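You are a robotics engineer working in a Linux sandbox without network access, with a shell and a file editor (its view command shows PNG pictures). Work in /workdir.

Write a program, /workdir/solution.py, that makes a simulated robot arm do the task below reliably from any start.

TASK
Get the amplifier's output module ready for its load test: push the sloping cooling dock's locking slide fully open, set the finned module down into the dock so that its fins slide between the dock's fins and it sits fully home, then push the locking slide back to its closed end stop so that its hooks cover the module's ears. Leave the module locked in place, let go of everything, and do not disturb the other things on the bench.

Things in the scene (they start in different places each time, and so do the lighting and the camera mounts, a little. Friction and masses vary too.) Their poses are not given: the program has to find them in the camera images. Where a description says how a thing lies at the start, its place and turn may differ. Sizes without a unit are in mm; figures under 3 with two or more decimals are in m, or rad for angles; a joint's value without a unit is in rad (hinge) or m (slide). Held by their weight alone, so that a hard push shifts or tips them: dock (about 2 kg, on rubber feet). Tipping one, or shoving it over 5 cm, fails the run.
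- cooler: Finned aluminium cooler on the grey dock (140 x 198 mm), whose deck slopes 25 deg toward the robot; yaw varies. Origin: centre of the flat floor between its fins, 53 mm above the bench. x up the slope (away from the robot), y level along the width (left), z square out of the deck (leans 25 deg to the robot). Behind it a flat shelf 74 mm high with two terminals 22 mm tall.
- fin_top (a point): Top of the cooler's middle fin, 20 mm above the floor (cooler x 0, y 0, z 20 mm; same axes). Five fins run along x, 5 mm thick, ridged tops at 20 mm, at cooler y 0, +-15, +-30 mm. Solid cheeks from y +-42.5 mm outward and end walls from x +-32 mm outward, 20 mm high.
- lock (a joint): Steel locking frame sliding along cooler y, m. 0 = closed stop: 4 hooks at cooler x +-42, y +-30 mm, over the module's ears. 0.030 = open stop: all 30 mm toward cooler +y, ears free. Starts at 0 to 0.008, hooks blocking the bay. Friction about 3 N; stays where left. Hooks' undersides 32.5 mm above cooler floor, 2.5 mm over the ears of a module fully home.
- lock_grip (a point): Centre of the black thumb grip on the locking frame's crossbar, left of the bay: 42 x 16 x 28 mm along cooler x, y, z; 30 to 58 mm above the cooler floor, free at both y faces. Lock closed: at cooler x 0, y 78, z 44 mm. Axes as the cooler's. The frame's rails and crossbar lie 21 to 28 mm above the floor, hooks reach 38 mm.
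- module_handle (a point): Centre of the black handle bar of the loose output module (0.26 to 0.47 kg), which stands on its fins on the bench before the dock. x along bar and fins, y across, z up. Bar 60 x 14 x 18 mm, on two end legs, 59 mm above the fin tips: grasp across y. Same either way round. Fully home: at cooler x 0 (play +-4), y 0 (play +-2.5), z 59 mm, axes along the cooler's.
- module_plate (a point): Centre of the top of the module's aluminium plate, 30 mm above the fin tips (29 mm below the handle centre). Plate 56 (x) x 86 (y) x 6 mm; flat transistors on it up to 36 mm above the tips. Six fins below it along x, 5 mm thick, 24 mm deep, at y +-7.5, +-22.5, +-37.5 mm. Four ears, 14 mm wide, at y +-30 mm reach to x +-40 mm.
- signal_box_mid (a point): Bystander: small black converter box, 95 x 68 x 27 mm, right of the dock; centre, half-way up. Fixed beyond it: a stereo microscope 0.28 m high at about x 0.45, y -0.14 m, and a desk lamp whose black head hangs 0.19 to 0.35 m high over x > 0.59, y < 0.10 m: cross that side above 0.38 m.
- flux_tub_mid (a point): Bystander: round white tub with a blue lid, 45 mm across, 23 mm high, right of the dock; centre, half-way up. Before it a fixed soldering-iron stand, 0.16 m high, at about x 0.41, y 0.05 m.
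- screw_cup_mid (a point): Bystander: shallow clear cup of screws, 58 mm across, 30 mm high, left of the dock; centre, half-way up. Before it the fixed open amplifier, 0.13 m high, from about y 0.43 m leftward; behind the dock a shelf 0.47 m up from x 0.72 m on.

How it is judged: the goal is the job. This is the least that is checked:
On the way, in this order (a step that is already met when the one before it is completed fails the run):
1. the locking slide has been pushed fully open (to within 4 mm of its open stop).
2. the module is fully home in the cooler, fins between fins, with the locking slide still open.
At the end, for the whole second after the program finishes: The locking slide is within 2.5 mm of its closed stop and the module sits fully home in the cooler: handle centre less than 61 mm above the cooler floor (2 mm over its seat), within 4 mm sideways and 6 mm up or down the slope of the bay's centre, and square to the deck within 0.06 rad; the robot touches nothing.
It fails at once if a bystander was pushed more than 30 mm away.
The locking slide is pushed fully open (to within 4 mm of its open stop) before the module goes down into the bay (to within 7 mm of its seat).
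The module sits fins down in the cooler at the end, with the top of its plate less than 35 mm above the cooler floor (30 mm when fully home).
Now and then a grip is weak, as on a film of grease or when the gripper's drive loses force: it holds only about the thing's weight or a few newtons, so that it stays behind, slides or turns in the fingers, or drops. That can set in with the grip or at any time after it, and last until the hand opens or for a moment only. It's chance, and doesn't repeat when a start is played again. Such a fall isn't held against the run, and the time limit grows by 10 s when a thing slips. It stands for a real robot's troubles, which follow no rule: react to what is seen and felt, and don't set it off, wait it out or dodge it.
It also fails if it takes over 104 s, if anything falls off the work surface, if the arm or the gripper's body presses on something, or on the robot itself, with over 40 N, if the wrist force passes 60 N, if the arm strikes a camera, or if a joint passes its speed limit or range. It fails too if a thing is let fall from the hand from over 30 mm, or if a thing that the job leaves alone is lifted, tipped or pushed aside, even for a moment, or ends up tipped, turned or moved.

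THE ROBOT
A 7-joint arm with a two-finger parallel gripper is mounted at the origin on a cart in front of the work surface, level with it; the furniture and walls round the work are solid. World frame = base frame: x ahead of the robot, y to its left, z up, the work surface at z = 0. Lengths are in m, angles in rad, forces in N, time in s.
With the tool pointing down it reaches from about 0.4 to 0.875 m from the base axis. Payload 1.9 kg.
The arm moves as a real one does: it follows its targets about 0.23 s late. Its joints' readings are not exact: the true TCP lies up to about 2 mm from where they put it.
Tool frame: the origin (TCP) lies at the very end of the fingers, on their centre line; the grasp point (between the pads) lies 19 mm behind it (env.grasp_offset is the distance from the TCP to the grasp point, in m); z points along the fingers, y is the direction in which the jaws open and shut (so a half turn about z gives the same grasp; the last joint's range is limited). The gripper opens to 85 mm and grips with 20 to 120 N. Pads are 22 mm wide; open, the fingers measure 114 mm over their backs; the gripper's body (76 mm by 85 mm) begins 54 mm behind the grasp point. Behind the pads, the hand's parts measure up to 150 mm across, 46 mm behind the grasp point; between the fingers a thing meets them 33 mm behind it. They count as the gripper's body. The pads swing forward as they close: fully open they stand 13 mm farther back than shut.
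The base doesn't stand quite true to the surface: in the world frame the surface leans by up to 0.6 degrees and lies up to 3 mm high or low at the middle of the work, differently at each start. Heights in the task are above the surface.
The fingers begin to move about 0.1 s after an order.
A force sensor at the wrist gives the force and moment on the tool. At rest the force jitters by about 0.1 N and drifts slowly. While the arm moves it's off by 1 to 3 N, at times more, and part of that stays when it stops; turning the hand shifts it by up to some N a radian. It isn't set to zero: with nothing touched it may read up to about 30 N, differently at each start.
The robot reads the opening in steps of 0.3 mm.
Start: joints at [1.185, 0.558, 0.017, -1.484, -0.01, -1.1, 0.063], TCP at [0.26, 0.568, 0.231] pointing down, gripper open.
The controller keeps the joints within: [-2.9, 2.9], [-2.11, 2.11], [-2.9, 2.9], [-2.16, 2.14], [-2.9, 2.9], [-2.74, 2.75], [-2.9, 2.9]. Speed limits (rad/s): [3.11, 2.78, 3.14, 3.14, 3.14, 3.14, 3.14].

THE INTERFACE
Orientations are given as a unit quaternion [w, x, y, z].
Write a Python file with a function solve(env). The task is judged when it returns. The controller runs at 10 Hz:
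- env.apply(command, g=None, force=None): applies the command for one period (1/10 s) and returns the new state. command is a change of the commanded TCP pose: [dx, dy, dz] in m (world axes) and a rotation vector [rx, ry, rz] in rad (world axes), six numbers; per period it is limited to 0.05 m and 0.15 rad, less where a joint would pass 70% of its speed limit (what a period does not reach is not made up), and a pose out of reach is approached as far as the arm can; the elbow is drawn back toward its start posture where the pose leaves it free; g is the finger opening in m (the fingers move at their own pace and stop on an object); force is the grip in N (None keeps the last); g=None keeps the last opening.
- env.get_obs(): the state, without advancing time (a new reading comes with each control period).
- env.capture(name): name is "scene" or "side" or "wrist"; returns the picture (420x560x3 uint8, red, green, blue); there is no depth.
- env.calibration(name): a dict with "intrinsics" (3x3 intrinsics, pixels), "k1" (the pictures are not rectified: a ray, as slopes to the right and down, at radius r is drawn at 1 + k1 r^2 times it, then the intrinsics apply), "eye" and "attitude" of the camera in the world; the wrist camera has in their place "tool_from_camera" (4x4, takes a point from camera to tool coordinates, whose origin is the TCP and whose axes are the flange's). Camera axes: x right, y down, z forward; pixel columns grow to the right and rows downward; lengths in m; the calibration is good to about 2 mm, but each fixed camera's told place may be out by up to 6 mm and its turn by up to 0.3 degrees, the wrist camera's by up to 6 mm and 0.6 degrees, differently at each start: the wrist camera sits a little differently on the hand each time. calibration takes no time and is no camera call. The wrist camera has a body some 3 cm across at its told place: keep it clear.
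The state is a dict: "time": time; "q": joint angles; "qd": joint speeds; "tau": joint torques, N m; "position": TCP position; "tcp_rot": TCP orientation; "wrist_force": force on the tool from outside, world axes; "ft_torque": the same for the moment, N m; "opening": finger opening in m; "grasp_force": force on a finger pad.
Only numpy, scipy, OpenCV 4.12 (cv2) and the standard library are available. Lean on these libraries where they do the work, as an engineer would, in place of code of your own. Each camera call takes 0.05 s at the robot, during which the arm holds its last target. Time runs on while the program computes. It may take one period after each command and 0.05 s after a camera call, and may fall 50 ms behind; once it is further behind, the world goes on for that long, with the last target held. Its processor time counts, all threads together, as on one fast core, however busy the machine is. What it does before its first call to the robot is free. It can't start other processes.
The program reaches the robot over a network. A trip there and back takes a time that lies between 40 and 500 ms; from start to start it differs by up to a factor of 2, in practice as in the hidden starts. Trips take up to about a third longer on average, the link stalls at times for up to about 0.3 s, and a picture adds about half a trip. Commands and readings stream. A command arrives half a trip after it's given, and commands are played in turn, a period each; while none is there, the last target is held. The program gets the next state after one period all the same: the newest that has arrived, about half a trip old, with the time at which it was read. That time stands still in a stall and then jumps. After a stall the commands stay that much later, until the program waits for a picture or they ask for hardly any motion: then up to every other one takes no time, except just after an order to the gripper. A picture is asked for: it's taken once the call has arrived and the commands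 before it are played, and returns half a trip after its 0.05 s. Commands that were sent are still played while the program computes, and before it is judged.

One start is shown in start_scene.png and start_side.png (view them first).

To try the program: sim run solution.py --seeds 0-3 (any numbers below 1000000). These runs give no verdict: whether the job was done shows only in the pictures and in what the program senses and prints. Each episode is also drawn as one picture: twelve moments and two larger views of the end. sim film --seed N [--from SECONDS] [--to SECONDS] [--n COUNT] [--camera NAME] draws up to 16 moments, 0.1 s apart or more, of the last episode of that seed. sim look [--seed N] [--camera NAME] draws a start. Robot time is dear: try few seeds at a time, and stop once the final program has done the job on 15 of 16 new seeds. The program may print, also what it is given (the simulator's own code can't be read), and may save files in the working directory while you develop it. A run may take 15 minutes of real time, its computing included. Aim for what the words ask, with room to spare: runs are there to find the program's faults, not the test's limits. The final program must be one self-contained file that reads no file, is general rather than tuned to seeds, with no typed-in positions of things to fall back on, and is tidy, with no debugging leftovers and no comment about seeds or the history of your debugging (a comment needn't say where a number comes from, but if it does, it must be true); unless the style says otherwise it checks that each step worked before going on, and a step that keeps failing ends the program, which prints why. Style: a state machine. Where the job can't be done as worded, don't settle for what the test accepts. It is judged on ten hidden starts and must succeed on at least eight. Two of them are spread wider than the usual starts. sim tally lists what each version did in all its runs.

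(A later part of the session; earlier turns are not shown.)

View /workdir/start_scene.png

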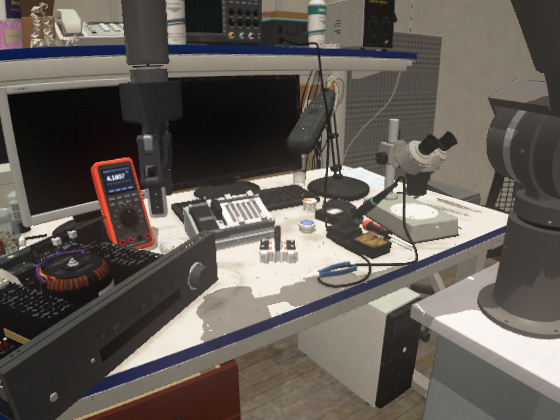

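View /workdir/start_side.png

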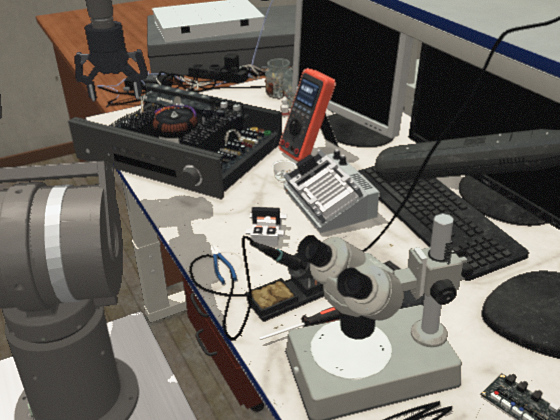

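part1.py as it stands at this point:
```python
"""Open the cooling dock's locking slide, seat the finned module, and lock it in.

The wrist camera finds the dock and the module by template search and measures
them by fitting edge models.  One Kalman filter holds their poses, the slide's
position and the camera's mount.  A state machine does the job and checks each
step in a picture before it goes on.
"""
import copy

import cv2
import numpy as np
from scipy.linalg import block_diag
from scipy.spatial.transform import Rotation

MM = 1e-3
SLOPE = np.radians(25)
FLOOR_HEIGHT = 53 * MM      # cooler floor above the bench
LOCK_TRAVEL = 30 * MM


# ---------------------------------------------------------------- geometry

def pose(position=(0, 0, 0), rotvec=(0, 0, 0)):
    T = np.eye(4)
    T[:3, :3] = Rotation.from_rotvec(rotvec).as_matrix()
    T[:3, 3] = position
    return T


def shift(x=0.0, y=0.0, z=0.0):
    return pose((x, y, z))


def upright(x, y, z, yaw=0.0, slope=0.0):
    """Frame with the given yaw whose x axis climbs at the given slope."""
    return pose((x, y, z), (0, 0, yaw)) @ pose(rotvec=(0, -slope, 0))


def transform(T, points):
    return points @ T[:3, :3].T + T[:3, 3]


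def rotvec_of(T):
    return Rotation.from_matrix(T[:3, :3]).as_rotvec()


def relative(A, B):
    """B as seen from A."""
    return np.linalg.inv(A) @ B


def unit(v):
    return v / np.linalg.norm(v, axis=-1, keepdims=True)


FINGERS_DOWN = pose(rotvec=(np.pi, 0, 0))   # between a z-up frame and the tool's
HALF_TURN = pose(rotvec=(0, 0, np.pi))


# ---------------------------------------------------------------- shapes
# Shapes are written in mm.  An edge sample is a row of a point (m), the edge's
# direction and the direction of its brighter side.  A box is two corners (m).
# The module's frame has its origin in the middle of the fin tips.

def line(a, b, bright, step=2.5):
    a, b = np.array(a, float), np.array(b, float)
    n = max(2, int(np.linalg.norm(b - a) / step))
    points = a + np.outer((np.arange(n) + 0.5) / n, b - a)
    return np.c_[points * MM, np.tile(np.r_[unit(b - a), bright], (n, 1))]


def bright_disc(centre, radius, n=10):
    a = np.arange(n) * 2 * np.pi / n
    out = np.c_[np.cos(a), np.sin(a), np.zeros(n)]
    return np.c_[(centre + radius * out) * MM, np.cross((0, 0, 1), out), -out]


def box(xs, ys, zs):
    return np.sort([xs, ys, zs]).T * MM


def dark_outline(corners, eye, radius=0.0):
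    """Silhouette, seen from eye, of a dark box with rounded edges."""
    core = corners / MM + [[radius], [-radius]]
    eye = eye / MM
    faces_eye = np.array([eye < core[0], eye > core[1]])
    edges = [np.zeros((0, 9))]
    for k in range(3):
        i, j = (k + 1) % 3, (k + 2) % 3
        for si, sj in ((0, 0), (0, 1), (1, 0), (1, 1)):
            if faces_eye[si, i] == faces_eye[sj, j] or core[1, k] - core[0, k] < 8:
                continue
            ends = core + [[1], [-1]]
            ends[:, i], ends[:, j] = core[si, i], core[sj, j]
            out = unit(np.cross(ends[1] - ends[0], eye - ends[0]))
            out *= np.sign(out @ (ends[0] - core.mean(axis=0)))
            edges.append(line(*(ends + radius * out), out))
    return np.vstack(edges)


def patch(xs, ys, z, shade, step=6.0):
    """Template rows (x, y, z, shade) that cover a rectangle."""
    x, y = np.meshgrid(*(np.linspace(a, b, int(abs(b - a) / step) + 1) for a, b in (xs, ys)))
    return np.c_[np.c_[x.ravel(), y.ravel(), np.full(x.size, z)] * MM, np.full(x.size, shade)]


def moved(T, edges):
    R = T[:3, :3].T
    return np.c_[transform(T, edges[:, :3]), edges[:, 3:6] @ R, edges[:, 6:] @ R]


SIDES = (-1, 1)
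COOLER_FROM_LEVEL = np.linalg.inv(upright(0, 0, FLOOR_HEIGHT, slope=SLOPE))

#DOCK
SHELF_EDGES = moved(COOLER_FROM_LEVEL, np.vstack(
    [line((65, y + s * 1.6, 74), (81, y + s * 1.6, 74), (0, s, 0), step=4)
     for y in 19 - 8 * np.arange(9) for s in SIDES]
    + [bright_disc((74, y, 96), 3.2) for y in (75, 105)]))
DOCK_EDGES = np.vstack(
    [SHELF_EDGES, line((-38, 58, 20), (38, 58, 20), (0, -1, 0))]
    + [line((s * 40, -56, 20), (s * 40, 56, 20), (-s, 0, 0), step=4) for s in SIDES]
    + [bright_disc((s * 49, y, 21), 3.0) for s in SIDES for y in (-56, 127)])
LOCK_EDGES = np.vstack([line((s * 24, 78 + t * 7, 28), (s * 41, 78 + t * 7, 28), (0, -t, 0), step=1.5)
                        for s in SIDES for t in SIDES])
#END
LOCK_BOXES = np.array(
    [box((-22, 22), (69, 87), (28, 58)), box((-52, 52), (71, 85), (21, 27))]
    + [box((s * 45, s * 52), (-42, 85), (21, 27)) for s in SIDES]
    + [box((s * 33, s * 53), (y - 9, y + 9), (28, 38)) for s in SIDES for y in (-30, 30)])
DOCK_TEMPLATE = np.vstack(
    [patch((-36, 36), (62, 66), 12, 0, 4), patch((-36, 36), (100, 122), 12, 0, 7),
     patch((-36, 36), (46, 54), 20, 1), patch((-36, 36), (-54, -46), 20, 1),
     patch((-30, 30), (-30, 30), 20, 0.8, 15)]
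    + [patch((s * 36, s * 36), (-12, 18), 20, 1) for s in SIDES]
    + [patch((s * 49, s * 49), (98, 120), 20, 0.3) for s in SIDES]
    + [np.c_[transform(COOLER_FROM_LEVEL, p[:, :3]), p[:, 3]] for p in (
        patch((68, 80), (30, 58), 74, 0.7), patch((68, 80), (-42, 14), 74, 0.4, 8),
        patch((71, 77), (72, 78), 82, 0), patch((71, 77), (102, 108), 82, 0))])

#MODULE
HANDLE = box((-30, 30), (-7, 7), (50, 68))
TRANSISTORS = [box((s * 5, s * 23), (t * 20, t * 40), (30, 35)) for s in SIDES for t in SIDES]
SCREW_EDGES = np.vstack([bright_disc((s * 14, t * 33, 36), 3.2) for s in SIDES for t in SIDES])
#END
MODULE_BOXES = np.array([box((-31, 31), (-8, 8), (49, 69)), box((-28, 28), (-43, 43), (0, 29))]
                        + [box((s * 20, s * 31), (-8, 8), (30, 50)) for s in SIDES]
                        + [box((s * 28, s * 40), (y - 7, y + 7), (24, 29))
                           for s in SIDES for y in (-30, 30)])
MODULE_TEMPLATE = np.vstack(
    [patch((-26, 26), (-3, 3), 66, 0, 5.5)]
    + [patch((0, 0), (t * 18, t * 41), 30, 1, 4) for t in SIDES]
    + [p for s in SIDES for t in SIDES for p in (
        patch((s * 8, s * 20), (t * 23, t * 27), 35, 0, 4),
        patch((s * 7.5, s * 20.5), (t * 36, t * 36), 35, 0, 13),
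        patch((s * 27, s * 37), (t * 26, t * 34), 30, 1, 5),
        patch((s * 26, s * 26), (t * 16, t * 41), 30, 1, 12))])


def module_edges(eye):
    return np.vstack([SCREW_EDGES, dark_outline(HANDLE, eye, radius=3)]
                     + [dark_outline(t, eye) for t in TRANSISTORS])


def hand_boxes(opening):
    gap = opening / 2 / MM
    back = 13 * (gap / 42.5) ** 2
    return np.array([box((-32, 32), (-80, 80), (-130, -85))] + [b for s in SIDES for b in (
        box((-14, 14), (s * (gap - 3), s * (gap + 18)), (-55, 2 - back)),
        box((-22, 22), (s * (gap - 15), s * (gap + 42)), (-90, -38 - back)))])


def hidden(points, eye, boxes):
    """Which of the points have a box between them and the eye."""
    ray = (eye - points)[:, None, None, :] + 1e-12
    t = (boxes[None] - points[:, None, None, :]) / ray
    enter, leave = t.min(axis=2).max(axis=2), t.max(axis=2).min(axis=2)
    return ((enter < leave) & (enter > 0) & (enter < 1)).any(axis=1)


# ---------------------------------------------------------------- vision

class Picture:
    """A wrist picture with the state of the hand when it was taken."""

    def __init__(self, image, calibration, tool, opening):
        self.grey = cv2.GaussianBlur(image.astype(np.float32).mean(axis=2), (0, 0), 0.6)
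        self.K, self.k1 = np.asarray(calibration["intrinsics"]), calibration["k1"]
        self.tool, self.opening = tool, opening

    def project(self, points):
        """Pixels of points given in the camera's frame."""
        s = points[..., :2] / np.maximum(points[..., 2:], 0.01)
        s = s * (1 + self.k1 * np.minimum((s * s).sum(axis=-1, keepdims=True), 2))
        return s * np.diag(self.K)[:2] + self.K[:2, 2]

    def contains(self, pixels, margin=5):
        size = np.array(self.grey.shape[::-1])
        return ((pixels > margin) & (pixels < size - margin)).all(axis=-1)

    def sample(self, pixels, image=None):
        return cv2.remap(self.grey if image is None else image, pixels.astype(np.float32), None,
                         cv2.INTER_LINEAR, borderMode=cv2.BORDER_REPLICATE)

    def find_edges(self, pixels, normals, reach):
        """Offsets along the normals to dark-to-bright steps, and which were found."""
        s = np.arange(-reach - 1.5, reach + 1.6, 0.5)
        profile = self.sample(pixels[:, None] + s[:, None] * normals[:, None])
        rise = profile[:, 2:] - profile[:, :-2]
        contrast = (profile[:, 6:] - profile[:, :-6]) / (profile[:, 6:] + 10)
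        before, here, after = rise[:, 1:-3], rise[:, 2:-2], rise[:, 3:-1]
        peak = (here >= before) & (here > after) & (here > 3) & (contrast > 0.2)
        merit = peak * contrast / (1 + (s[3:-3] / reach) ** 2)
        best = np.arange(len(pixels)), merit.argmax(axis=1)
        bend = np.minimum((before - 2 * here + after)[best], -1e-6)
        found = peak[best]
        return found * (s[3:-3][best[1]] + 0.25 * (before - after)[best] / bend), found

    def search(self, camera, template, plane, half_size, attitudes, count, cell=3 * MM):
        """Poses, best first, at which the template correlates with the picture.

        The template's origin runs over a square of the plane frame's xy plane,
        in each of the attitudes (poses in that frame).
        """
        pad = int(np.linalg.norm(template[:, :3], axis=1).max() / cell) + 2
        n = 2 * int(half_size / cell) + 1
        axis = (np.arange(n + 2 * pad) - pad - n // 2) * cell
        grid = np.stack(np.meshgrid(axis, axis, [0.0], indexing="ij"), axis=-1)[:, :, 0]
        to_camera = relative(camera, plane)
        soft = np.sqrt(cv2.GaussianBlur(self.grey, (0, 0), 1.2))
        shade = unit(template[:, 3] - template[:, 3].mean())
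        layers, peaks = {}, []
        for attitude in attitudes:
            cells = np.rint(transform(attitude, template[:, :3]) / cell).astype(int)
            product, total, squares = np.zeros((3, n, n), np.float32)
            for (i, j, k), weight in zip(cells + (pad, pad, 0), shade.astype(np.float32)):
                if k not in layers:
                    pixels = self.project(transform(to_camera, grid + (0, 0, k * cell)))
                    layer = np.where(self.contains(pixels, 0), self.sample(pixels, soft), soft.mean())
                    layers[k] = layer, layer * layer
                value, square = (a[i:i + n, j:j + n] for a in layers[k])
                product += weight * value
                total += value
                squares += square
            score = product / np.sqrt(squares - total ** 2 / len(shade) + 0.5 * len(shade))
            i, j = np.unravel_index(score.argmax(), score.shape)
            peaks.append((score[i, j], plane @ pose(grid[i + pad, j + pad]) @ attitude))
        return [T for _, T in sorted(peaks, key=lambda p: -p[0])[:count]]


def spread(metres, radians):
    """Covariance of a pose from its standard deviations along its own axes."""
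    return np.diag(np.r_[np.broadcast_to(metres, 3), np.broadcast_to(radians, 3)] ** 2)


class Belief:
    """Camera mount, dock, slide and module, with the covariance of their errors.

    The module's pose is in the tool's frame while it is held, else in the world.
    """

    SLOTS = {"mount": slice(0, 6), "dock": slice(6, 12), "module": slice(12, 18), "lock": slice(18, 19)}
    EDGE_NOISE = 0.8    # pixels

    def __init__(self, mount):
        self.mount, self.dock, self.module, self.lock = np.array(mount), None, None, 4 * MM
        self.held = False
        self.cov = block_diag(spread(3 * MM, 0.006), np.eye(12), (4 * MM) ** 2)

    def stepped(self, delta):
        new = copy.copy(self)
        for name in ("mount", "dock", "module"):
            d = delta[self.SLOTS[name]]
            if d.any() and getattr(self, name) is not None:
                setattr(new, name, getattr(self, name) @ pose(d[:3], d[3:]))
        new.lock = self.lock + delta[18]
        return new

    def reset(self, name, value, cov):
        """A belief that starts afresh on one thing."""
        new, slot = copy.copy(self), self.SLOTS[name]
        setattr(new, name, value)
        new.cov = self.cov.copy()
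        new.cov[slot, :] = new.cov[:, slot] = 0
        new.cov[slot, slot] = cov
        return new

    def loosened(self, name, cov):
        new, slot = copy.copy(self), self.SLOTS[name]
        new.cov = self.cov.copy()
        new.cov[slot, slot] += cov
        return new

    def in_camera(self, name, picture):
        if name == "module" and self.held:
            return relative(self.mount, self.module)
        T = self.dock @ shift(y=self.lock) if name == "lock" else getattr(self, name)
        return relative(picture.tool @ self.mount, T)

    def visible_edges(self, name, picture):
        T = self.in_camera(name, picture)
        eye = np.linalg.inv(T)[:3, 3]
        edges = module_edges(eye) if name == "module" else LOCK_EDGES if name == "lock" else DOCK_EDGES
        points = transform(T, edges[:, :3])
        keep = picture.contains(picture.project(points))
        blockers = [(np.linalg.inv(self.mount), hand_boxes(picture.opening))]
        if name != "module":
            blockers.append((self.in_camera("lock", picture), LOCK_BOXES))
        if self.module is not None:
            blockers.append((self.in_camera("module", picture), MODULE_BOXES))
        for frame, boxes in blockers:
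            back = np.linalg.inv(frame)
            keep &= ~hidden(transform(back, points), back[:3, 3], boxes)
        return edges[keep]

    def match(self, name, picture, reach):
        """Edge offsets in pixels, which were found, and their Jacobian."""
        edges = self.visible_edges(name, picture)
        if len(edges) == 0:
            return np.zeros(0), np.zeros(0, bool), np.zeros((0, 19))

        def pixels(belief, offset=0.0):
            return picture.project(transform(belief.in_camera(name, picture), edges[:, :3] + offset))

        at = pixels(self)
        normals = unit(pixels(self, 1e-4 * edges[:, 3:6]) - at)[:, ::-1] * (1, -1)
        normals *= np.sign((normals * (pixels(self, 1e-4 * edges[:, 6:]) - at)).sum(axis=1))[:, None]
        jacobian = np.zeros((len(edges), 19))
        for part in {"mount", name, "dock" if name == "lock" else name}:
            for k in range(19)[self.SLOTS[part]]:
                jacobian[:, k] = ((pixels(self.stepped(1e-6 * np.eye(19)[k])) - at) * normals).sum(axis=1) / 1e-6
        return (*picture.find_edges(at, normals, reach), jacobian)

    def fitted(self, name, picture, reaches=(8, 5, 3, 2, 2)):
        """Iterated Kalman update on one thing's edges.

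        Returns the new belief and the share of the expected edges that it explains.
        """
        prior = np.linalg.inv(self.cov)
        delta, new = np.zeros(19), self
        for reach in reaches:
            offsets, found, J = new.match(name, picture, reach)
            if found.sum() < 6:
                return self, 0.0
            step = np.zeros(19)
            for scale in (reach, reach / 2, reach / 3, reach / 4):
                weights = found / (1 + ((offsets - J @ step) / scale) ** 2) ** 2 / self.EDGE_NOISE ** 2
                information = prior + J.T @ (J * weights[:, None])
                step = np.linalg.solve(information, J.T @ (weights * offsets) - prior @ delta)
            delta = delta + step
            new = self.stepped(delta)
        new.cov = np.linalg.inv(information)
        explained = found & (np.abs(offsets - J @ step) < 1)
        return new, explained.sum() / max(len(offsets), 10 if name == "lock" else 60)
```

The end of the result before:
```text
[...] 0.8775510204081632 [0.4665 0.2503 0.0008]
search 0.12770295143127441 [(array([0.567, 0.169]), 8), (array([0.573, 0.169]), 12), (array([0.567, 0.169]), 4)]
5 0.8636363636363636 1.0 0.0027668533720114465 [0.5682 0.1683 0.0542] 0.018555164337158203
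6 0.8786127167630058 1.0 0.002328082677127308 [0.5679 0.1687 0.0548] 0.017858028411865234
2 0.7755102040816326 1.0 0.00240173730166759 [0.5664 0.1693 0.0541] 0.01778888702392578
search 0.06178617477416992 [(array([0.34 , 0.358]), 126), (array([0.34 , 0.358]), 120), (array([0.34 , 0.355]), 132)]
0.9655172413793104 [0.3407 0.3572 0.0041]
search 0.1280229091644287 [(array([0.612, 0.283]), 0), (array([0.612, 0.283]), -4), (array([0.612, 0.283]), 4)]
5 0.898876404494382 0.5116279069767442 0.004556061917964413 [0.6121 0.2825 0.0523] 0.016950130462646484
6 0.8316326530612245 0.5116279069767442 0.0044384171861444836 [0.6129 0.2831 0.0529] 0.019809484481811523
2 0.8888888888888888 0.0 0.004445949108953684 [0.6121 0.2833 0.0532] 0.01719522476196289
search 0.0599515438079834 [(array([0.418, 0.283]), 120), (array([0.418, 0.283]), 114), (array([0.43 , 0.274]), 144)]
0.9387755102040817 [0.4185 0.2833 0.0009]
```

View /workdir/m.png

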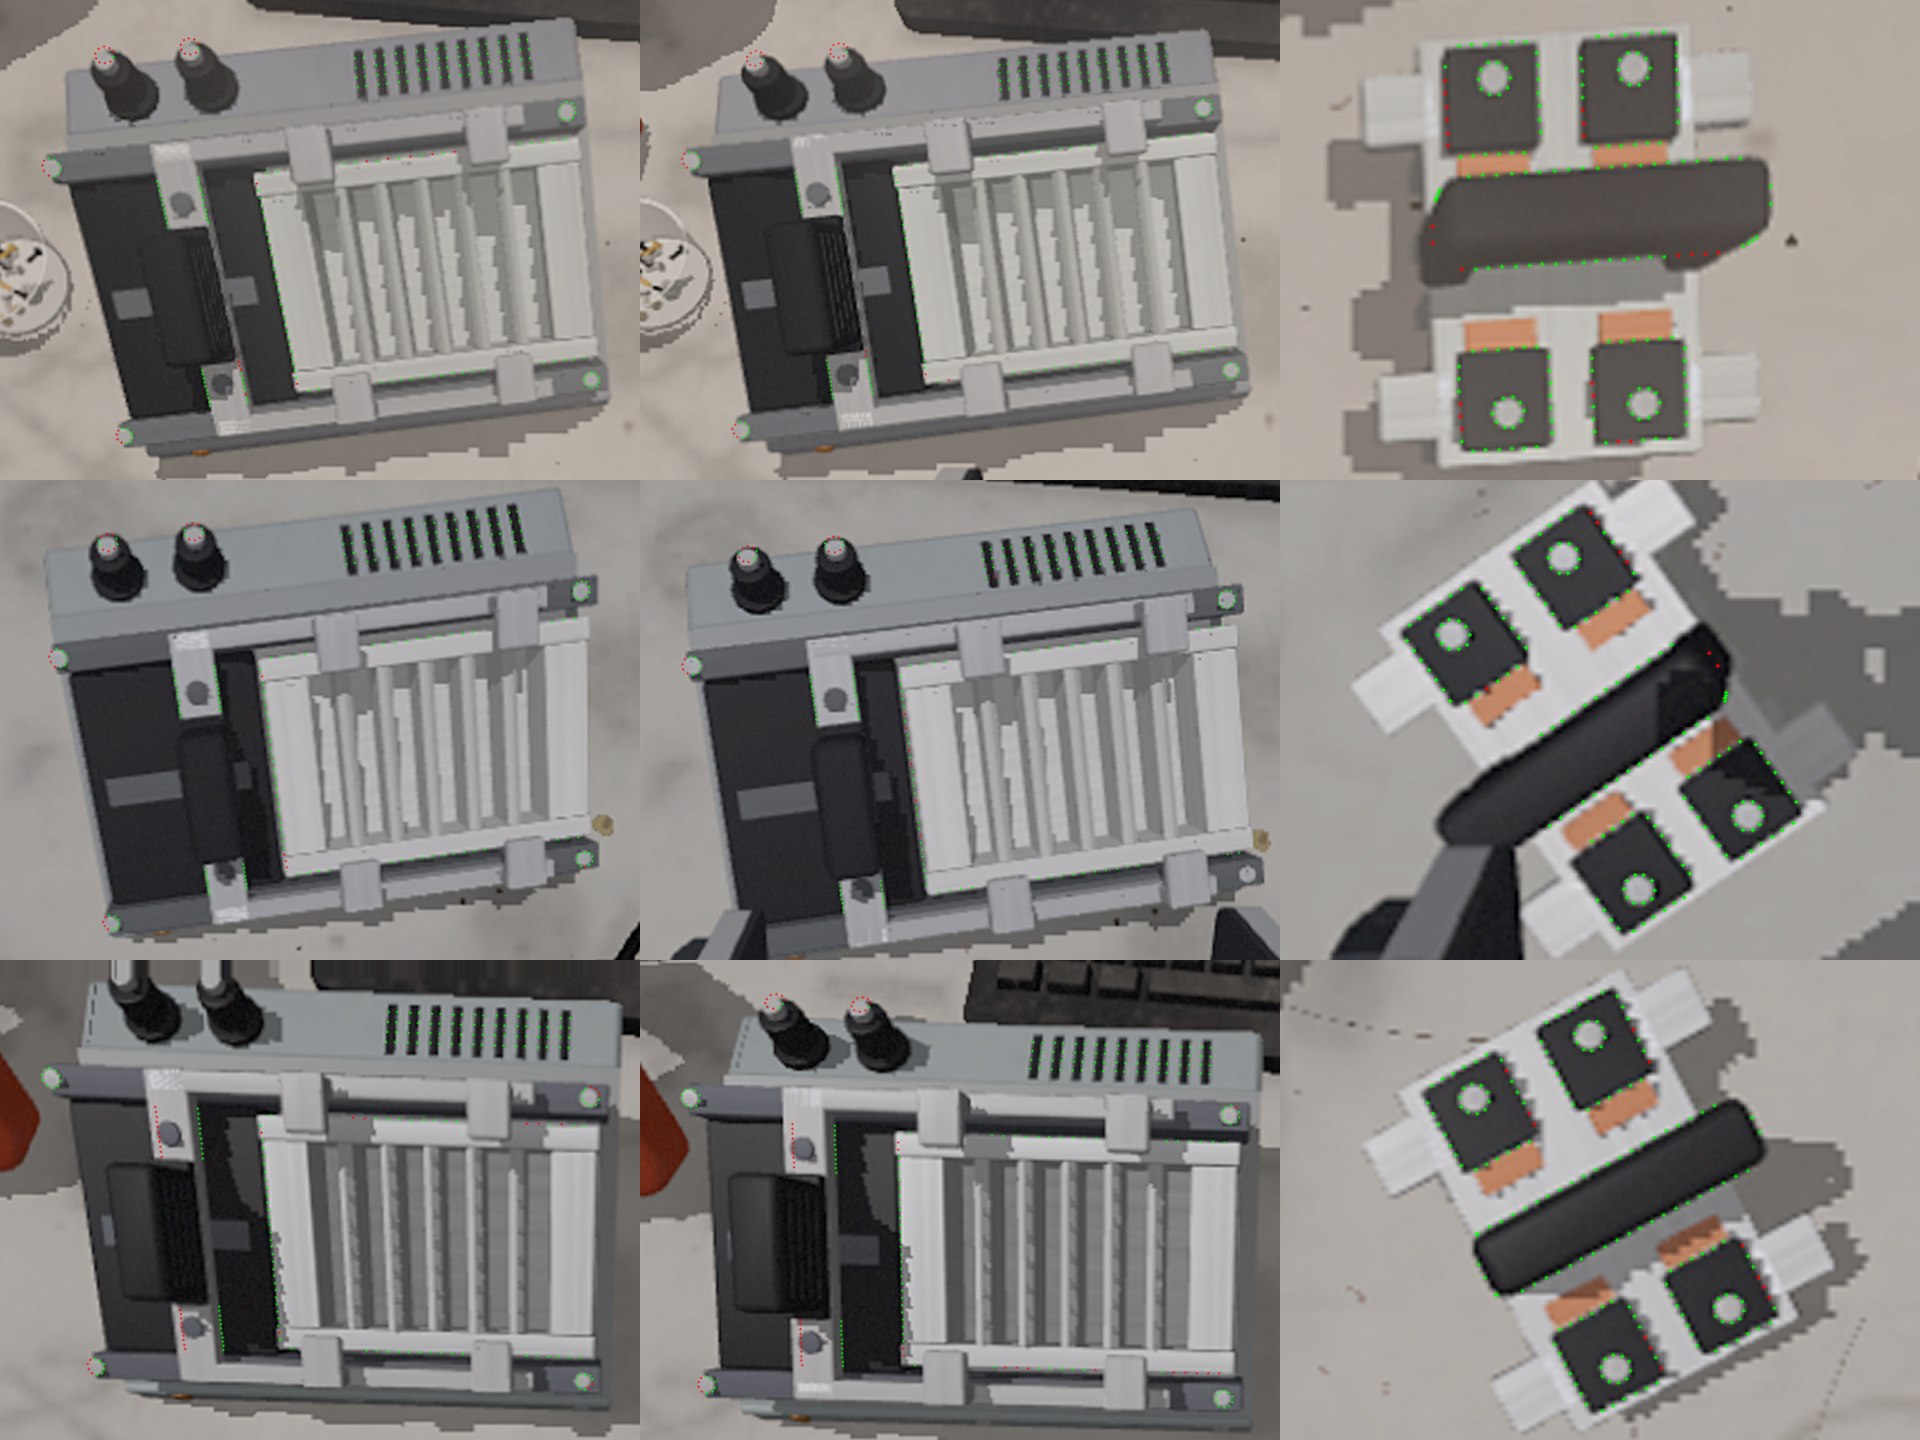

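```bash
cd /workdir; python3 - <<'E'
s=open('part1.py').read()
a=s.index('LOCK_EDGES = np.vstack');b=s.index('#END',a)
s=s[:a]+s[b:]
s=s.replace('''def module_edges(eye):''','''def lock_edges(eye):
    """The crossbar's top edges that stand against the black deck."""
    return np.vstack([line((s * 24, 78 + t * 7, 28), (s * 41, 78 + t * 7, 28), (0, -t, 0), step=1.5)
                      for s in SIDES for t in SIDES if t * (eye[1] / MM - 78) < 7])


def module_edges(eye):''')
s=s.replace('LOCK_EDGES if','lock_edges(eye) if').replace("(74, y, 96), 3.2","(73, y, 96), 3.2")
open('part1.py','w').write(s)
E
cat > part2.py <<'E'


# ---------------------------------------------------------------- arm

PERIOD = 0.1


class Arm:
    """Smooth, force-guarded straight moves on top of the 10 Hz interface."""

    def __init__(self, env):
        self.env = env
        self.state = env.get_obs()
        self.target = self.tool

    @property
    def tool(self):
        rotation = Rotation.from_quat(np.roll(self.state["tcp_rot"], -1))
        return pose(self.state["position"], rotation.as_rotvec())

    @property
    def force(self):
        return np.array(self.state["wrist_force"])

    @property
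    def opening(self):
        return self.state["opening"]

    def command(self, goal, **grip):
        turn = rotvec_of(goal @ np.linalg.inv(self.target))
        self.state = self.env.apply(np.r_[goal[:3, 3] - self.target[:3, 3], turn], **grip)
        self.target = goal

    def move(self, goal, speed=0.2, limit=15.0, stop=None):
        """Go to goal.  False if the force changed by over limit, or stop() held."""
        start, bias = self.target, self.force
        way, turn = goal[:3, 3] - start[:3, 3], rotvec_of(relative(start, goal))
        length, angle = np.linalg.norm(way), np.linalg.norm(turn)
        duration = max(1.5 * length / speed, 1.5 * angle / 1.1, np.sqrt(6 * length / 0.8), 0.3)
        for s in np.linspace(0, 1, int(np.ceil(duration / PERIOD)) + 1)[1:]:
            s = s * s * (3 - 2 * s)
            self.command(pose(s * way) @ start @ pose(rotvec=s * turn))
            if np.linalg.norm(self.force - bias) > limit or (stop and stop()):
                self.halt()
                return False
        return True

    def halt(self):
        """Bring the target back to where the hand was last seen."""
        here = self.tool
        start = self.target
        way, turn = here[:3, 3] - start[:3, 3], rotvec_of(relative(start, here))
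        steps = 1 + int(max(np.linalg.norm(way) / 0.025, np.linalg.norm(turn) / 0.1))
        for s in np.linspace(0, 1, steps + 1)[1:]:
            self.command(pose(s * way) @ start @ pose(rotvec=s * turn))

    def settle(self):
        """Wait until the readings show the hand at rest."""
        recent = []
        for count in range(25):
            time = self.state["time"]
            self.command(self.target)
            if self.state["time"] > time:
                recent = recent[-2:] + [self.tool[:3, 3]]
            error = np.linalg.norm(self.tool[:3, 3] - self.target[:3, 3])
            if (count >= 4 and len(recent) == 3 and np.ptp(recent, axis=0).max() < 0.6 * MM
                    and (error < 2 * MM or count >= 12)):
                break

    def fingers(self, opening, force=None):
        """Order the fingers; they move while the arm goes on."""
        self.command(self.target, g=opening, force=force)

    def wait_for_fingers(self):
        recent = []
        for count in range(30):
            time = self.state["time"]
            self.command(self.target)
            if self.state["time"] > time:
                recent = recent[-2:] + [self.opening]
            if count >= 7 and len(recent) == 3 and np.ptp(recent) < 0.4 * MM:
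                break

    def picture(self):
        self.settle()
        image = self.env.capture("wrist")
        self.state = self.env.get_obs()
        return Picture(image, self.env.calibration("wrist"), self.tool, self.opening)


# ---------------------------------------------------------------- the job

# Tool poses from which the wrist camera overlooks the work area.
DOCK_VIEWS = [upright(x, y, z, slope=SLOPE) @ FINGERS_DOWN
              for x, y, z in ((0.50, 0.23, 0.22), (0.52, 0.30, 0.27), (0.48, 0.17, 0.27))]
BENCH_VIEWS = [upright(x, y, z, slope=0.15) @ FINGERS_DOWN
               for x, y, z in ((0.38, 0.29, 0.20), (0.35, 0.36, 0.24), (0.42, 0.21, 0.24))]

GOOD_FIT = 0.6              # share of a thing's edges that a fit must explain
GRIP_FORCE = 80.0
GRASP_OPENING = 44 * MM
GRASP = shift(z=43 * MM) @ FINGERS_DOWN     # tool in the module's frame
PUSH_HEIGHT = 43 * MM       # fingertips over the cooler floor when pushing the slide
CLEAR_HEIGHT = 90 * MM      # fingertips over the cooler floor, clear of grip and handle
PUSH_REACH = (8 + 14.5) * MM    # half the thumb grip and half the shut fingers
CARRY_HEIGHT = 95 * MM      # fin tips over the bench
HOVER_HEIGHT = 55 * MM      # fin tips over the cooler floor, clear of the hooks
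ENTRY_HEIGHT = 27 * MM      # fin tips over the cooler floor, just over its fins
MAX_VISITS = 4


class Failure(Exception):
    """The job can't go on."""


class Job:
    """The state machine: each state does one step, checks it and names the next."""

    def __init__(self, env):
        self.arm = Arm(env)
        self.belief = Belief(env.calibration("wrist")["tool_from_camera"])
        self.picture = None
        self.pick_place = None
        self.trouble = ""

    def run(self):
        visits = Counter()
        state = self.find_dock
        while state is not None:
            visits[state.__name__] += 1
            if visits[state.__name__] > MAX_VISITS:
                raise Failure(f"{state.__name__} keeps failing: {self.trouble}")
            self.say(state.__name__)
            state = state()

    def say(self, text):
        print(f"{self.arm.state['time']:5.1f} s  {text}")

    def retry(self, trouble, state):
        self.trouble = trouble
        self.say(trouble)
        return state

    # ------------------------------------------------------------ seeing

    def look(self):
        """Take a picture.  The arm's own error differs from one place to the next."""
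        self.picture = self.arm.picture()
        self.belief = self.belief.loosened("dock", spread(1 * MM, 0.002))
        if not self.belief.held:
            self.belief = self.belief.loosened("module", spread(1 * MM, 0.002))

    def accept_best(self, name, guesses):
        """Fit a thing from each guess in turn, and keep the best fit if it is good."""
        best, best_share = None, GOOD_FIT
        for guess in guesses:
            fit, share = guess.fitted(name, self.picture)
            if share > best_share:
                best, best_share = fit, share
            if share > 0.85:
                break
        if best is not None:
            self.belief = best
        return best is not None

    def search(self, name, template, plane, half_size, attitudes, cov):
        camera = self.picture.tool @ self.belief.mount
        found = self.picture.search(camera, template, plane, half_size, attitudes, count=5)
        if name == "module" and self.belief.held:
            found = [relative(self.picture.tool, T) for T in found]
        return self.accept_best(name, (self.belief.reset(name, T, cov) for T in found))

    def see_dock(self):
        belief = self.belief
        return self.accept_best("dock", [belief] + [
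            belief.reset("dock", belief.dock @ shift(y=y * MM), spread(4 * MM, (0.01, 0.01, 0.03)))
            for y in (0, -7, 7)])

    def see_lock(self, expected):
        places = sorted(np.linspace(0, LOCK_TRAVEL, 7), key=lambda y: abs(y - expected))
        return self.accept_best("lock", (self.belief.reset("lock", y, (5 * MM) ** 2) for y in places))

    def see_loose_module(self):
        return self.accept_best("module", [self.belief.loosened("module", spread(2 * MM, 0.02))])

    def see_held_module(self):
        """The pads fix the module's y, roll and yaw; it may slide and swing between them."""
        if not self.gripping():
            return False
        last, pivot = self.belief.module, shift(z=59 * MM)
        cov = spread((5 * MM, 0.3 * MM, 5 * MM), (0.006, 0.15, 0.006))
        return self.accept_best("module", (
            self.belief.reset("module", last @ pivot @ pose((0, 0, -drop * MM), (0, swing, 0))
                              @ np.linalg.inv(pivot), cov)
            for swing in (0, 0.2, 0.4, -0.2) for drop in (0, 8, 16)))

    def gripping(self):
        return 11 * MM < self.arm.opening < 18 * MM

    def grasp_is_sound(self):
        """Whether the pads still cover the handle well, and squarely enough."""
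        slip = GRASP @ self.belief.module
        handle = transform(slip, HANDLE.mean(axis=0)) - HANDLE.mean(axis=0)
        return abs(handle[0]) < 14 * MM and abs(handle[2]) < 8 * MM and abs(rotvec_of(slip)[1]) < 0.15

    def module_in_bay(self):
        belief = self.belief
        return relative(belief.dock, self.arm.tool @ belief.module if belief.held else belief.module)

    def module_is_home(self):
        T = self.module_in_bay()
        return (np.abs(T[:3, 3]) < np.array([5.5, 3.5, 1.8]) * MM).all() and T[2, 2] > np.cos(0.04)

    # ------------------------------------------------------------ moving

    def over_dock(self, x, y, z):
        return self.belief.dock @ shift(x, y, z) @ FINGERS_DOWN

    def module_at(self, x, z):
        """Tool pose that puts the held module square over the bay."""
        return self.belief.dock @ shift(x, 0, z) @ np.linalg.inv(self.belief.module)

    def travel(self, goal, speed=0.25):
        if not self.arm.move(goal, speed, limit=20.0):
            raise Failure("the hand met something on its way")

    def back_off(self, distance):
        self.arm.move(self.arm.target @ shift(z=-distance), 0.12, limit=40.0)

    def carry_to(self, goal, speed):
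        return self.arm.move(goal, speed, limit=14.0, stop=lambda: not self.gripping())

    def lower_to_contact(self, goal, overtravel):
        """Go to goal and creep on along the fingers until the module bears on something."""
        arm = self.arm
        arm.settle()
        bias, axis = arm.force, goal[:3, 2]

        def bearing():
            return (bias - arm.force) @ axis > 6.0

        if arm.move(goal @ shift(z=-3 * MM), 0.025, stop=bearing):
            for depth in np.arange(-3 * MM, overtravel, 0.4 * MM):
                arm.command(goal @ shift(z=depth))
                if bearing():
                    arm.halt()
                    break
        arm.settle()

    def let_go(self):
        belief = self.belief
        self.arm.fingers(GRASP_OPENING)
        self.arm.wait_for_fingers()
        self.belief = belief.reset("module", self.arm.tool @ belief.module, spread(3 * MM, 0.04))
        self.belief.held = False

    def push_lock(self, stop):
        """Push the slide to one of its stops with the back of the shut fingers."""
        arm = self.arm
        side = 1 if stop > 0 else -1

        def behind_grip(lock, height):
            return self.over_dock(0, 78 * MM + lock - side * PUSH_REACH, height)

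        start = self.belief.lock - side * 12 * MM
        self.travel(behind_grip(start, CLEAR_HEIGHT))
        arm.fingers(0.0, 40.0)
        arm.wait_for_fingers()
        arrived = False
        if arm.move(behind_grip(start, PUSH_HEIGHT), 0.06, limit=10.0):
            arm.move(behind_grip(stop - side * 7 * MM, PUSH_HEIGHT), 0.035, limit=12.0)
            for _ in range(5):
                self.look()
                if not (self.see_dock() and self.see_lock(stop - side * 4 * MM)):
                    break
                left = side * (stop - self.belief.lock)
                arrived = left < 0.6 * MM
                ahead = pose(side * (left + 0.4 * MM) * self.belief.dock[:3, 1]) @ arm.target
                if arrived or not arm.move(ahead, 0.012, limit=9.0):
                    break
            arm.move(pose(-side * 4 * MM * self.belief.dock[:3, 1]) @ arm.target, 0.05, limit=40.0)
        self.back_off(CLEAR_HEIGHT - PUSH_HEIGHT)

    def lock_is_at(self, stop):
        """Look from over the slide whether it stands at that stop."""
        self.travel(self.over_dock(-15 * MM, 45 * MM, CLEAR_HEIGHT + 20 * MM))
        self.look()
        return self.see_dock() and self.see_lock(stop) and abs(self.belief.lock - stop) < 1.2 * MM

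    # ------------------------------------------------------------ states

    def find_dock(self):
        attitudes = [upright(0, 0, 0, yaw, SLOPE) for yaw in np.radians(np.arange(-42, 43, 3))]
        for view in DOCK_VIEWS:
            self.travel(view, 0.3)
            self.look()
            area = shift(view[0, 3] + 0.08, view[1, 3], FLOOR_HEIGHT)
            if self.search("dock", DOCK_TEMPLATE, area, 0.16, attitudes, spread(4 * MM, (0.015, 0.008, 0.04))):
                return self.measure_dock
        raise Failure("the dock is nowhere to be seen")

    def measure_dock(self):
        self.travel(self.over_dock(-15 * MM, 45 * MM, CLEAR_HEIGHT + 20 * MM))
        self.look()
        if self.see_dock() and self.see_lock(self.belief.lock):
            return self.open_lock
        return self.retry("the dock doesn't look as expected", self.find_dock)

    def open_lock(self):
        self.push_lock(LOCK_TRAVEL)
        self.arm.fingers(GRASP_OPENING)
        if self.lock_is_at(LOCK_TRAVEL):
            return self.find_module
        return self.retry("the slide is not at its open stop", self.open_lock)

    def find_module(self):
        attitudes = [upright(0, 0, 0, yaw) for yaw in np.radians(np.arange(0, 180, 6))]
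        for view in BENCH_VIEWS:
            self.travel(view)
            self.look()
            area = shift(view[0, 3] + 0.03, view[1, 3])
            if self.search("module", MODULE_TEMPLATE, area, 0.18, attitudes,
                           spread((5 * MM, 5 * MM, 3 * MM), (0.008, 0.008, 0.06))):
                return self.grasp
        raise Failure("the module is nowhere to be seen standing on its fins")

    def grasp(self):
        arm, belief = self.arm, self.belief
        if belief.module[:3, 0] @ belief.dock[:3, 0] < 0:
            self.belief = belief.reset("module", belief.module @ HALF_TURN, spread(3 * MM, (0.008, 0.008, 0.03)))
        self.travel(self.belief.module @ shift(z=70 * MM) @ GRASP)
        self.look()
        if not self.see_loose_module():
            return self.retry("the module doesn't look as expected", self.find_module)
        self.pick_place = self.belief.module
        self.travel(self.pick_place @ shift(z=35 * MM) @ GRASP)
        if arm.move(self.pick_place @ GRASP, 0.06, limit=10.0):
            arm.settle()
            arm.fingers(0.0, GRIP_FORCE)
            arm.wait_for_fingers()
            if self.gripping():
                self.belief = self.belief.reset("module", np.linalg.inv(GRASP), spread(3 * MM, 0.02))
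                self.belief.held = True
                return self.lift
        arm.fingers(GRASP_OPENING)
        arm.wait_for_fingers()
        self.back_off(70 * MM)
        return self.retry("the fingers missed the handle", self.find_module)

    def lift(self):
        self.carry_to(self.pick_place @ shift(z=25 * MM) @ GRASP, 0.08)
        self.look()
        if self.see_held_module() and self.grasp_is_sound():
            return self.carry
        return self.retry("the module slipped while it was lifted", self.put_back)

    def carry(self):
        if (self.carry_to(self.pick_place @ shift(z=CARRY_HEIGHT) @ GRASP, 0.15)
                and self.carry_to(self.module_at(-70 * MM, 75 * MM), 0.2)
                and self.carry_to(self.module_at(0, HOVER_HEIGHT), 0.12)):
            return self.align
        return self.retry("the module slipped or met something on the way", self.put_back)

    def align(self):
        for height in (ENTRY_HEIGHT, ENTRY_HEIGHT, ENTRY_HEIGHT, ENTRY_HEIGHT):
            self.look()
            if not (self.see_held_module() and self.grasp_is_sound()):
                return self.retry("the module slipped in the fingers", self.put_back)
            if not self.see_dock():
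                return self.retry("the dock doesn't look as expected", self.align)
            error = shift(z=-height) @ self.module_in_bay()
            if (np.abs(error[:3, 3]) < np.array([2, 1.2, 3]) * MM).all() and np.linalg.norm(rotvec_of(error)) < 0.02:
                return self.insert
            self.carry_to(self.module_at(0, height), 0.05)
        return self.retry("the module won't line up with the bay", self.put_back)

    def insert(self):
        self.lower_to_contact(self.module_at(0, 0), overtravel=4 * MM)
        if self.module_in_bay()[2, 3] < 3 * MM:
            return self.release
        self.arm.move(self.module_at(0, ENTRY_HEIGHT + 5 * MM), 0.05, limit=30.0)
        return self.retry("the module stopped short of its seat", self.align)

    def release(self):
        self.let_go()
        self.back_off(55 * MM)
        self.look()
        if self.see_dock() and self.see_loose_module() and self.module_is_home():
            return self.close_lock
        raise Failure("not home")

    def put_back(self):
        raise Failure("slip")

    def close_lock(self):
        self.push_lock(0.0)
        if not self.lock_is_at(0.0):
            return self.retry("the slide is not at its closed stop", self.close_lock)
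        if not (self.see_loose_module() and self.module_is_home()):
            raise Failure("the slide is closed, but the module is not home")
        return None


def solve(env):
    job = Job(env)
    try:
        job.run()
        job.say("done: the module is home and locked")
    except Failure as failure:
        job.say(f"stopped: {failure}")
E
sed -i 's/^import copy$/import copy\nfrom collections import Counter/' part1.py
cat > dbg.py <<'E'


import pickle as _pk
_solve=solve
def solve(env):
    np.set_printoptions(precision=2,suppress=True,linewidth=160)
    rec,log,fits=[],[],[]
    c0,p0,a0,s0=Arm.command,Picture.__init__,Job.accept_best,Job.say
    def command(self,goal,**g):
        c0(self,goal,**g);log.append((self.state,goal))
    def pinit(self,image,cal,tool,op):
        p0(self,image,cal,tool,op);rec.append((image,cal,tool,op,log[-1][0]['time']))
    f0=Belief.fitted;sh=[]
    def fitted(self,*a,**k):
        r=f0(self,*a,**k);sh.append(round(float(r[1]),2));return r
    def acc(self,name,g):
        sh.clear();r=a0(self,name,g);b=self.belief
        fits.append((len(rec)-1,name,r,dict(b.__dict__),list(sh)))
        x=''
        if r and name=='lock': x='%.2f'%(b.lock*1e3)
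        if r and name=='dock': x=f'{b.dock[:3,3]*1e3} yaw {np.degrees(np.arctan2(b.dock[1,0],b.dock[0,0])):.1f}'
        if r and name=='module':
            T=GRASP@b.module if b.held else b.module; x=f'{T[:3,3]*1e3} {np.degrees(rotvec_of(T))}'
        if r and name!='lock' and b.module is not None:
            T=self.module_in_bay()
            if np.linalg.norm(T[:3,3])<.08: x+=f' bay {T[:3,3]*1e3} {np.degrees(rotvec_of(T))}'
        if VERBOSE or not r: print(f'      #{len(rec)-1} {name} {sh} {x}')
        return r
    Arm.command,Picture.__init__,Job.accept_best,Belief.fitted=command,pinit,acc,fitted
    try: _solve(env)
    finally:
        tag=int(abs(env.calibration('scene')['eye'][0])*1e6);print('tag',tag)
        _pk.dump((rec,log,fits),open(f'd/r{tag}.pk','wb'))
E
cat > mk.sh <<'E'
cat part1.py part2.py | grep -v '^#DOCK\|^#END\|^#MODULE' > solution.py; (cat solution.py; echo "VERBOSE=${1:-1}"; cat dbg.py) > dev.py
E
sh mk.sh; sim run dev.py --seeds 0
```

```text
seed 0: ran (41.11 s, 0.43 s of it while the program computed)
  peaks (forces smoothed over 0.04 s; joint_speed as a share of its limit): {'wrist_N': 18.4, 'joint_speed': 0.66}
  printed:
      0.0 s  find_dock
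          #0 dock [0.49, 0.87] [568.36 167.98  53.23] yaw 7.9
      3.1 s  measure_dock
          #1 dock [0.88] [571.12 165.5   56.13] yaw 7.9
          #1 lock [1.0] 1.89
      5.6 s  open_lock
          #2 dock [0.66, 0.72, 0.52, 0.51] [570.78 165.53  55.84] yaw 8.4
          #2 lock [1.0] 22.71
          #3 dock [0.87] [570.63 165.15  56.01] yaw 8.4
          #3 lock [0.0, 1.0] 30.47
          #4 dock [0.85, 0.85, 0.56, 0.41] [570.62 165.66  56.41] yaw 8.2
          #4 lock [1.0] 30.47
     15.4 s  find_module
          #5 module [0.93] [344.   355.55   2.54] [ -0.08  -0.16 124.7 ]
     18.5 s  grasp
          #6 module [0.99] [343.3  357.08   3.05] [  0.05   0.03 -55.6 ]
     24.9 s  lift
          #7 module [0.9] [ 0.44 -0.05 -0.27] [ 0.11 -0.45  0.11]
     27.4 s  carry
     31.2 s  align
          #8 module [0.89] [ 0.37 -0.03 -0.42] [ 0.15 -0.61  0.14] bay [-0.4   6.74 56.56] [-0.14  0.33 -1.51]
          #8 dock [0.88] [571.68 167.51  57.34] yaw 8.1 bay [-1.95  6.48 55.01] [-0.22  0.27 -1.53]
          #9 module [0.86] [ 0.54 -0.03 -0.41] [ 0.18 -0.86  0.15] bay [-0.47  6.48 28.41] [-0.19  0.29 -1.56]
          #9 dock [0.86] [571.28 167.51  57.71] yaw 8.1 bay [-0.33  6.44 27.9 ] [-0.23  0.19 -1.57]
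          #10 module [0.84, 0.86] [ 0.35  0.   -1.08] [ 0.23 -0.6   0.13] bay [-3.15  6.06 28.65] [-0.17  0.99 -1.61]
          #10 dock [0.82, 0.83, 0.59, 0.52] [571.17 167.09  56.46] yaw 8.1 bay [-2.48  6.43 29.17] [-0.2   0.78 -1.61]
          #11 module [0.89] [ 0.36  0.02 -0.98] [ 0.23 -0.52  0.13] bay [-2.34  5.94 28.76] [-0.24  0.72 -1.59]
          #11 dock [0.85, 0.85, 0.61, 0.52] [570.93 167.11  56.29] yaw 8.1 bay [-2.07  5.87 28.79] [-0.23  0.68 -1.59]
     39.6 s  the module won't line up with the bay
     39.6 s  put_back
     39.6 s  stopped: slip
    tag 258187
seed 0 drawn, picture: /workdir/pics/film_5_0.png
1 run
```

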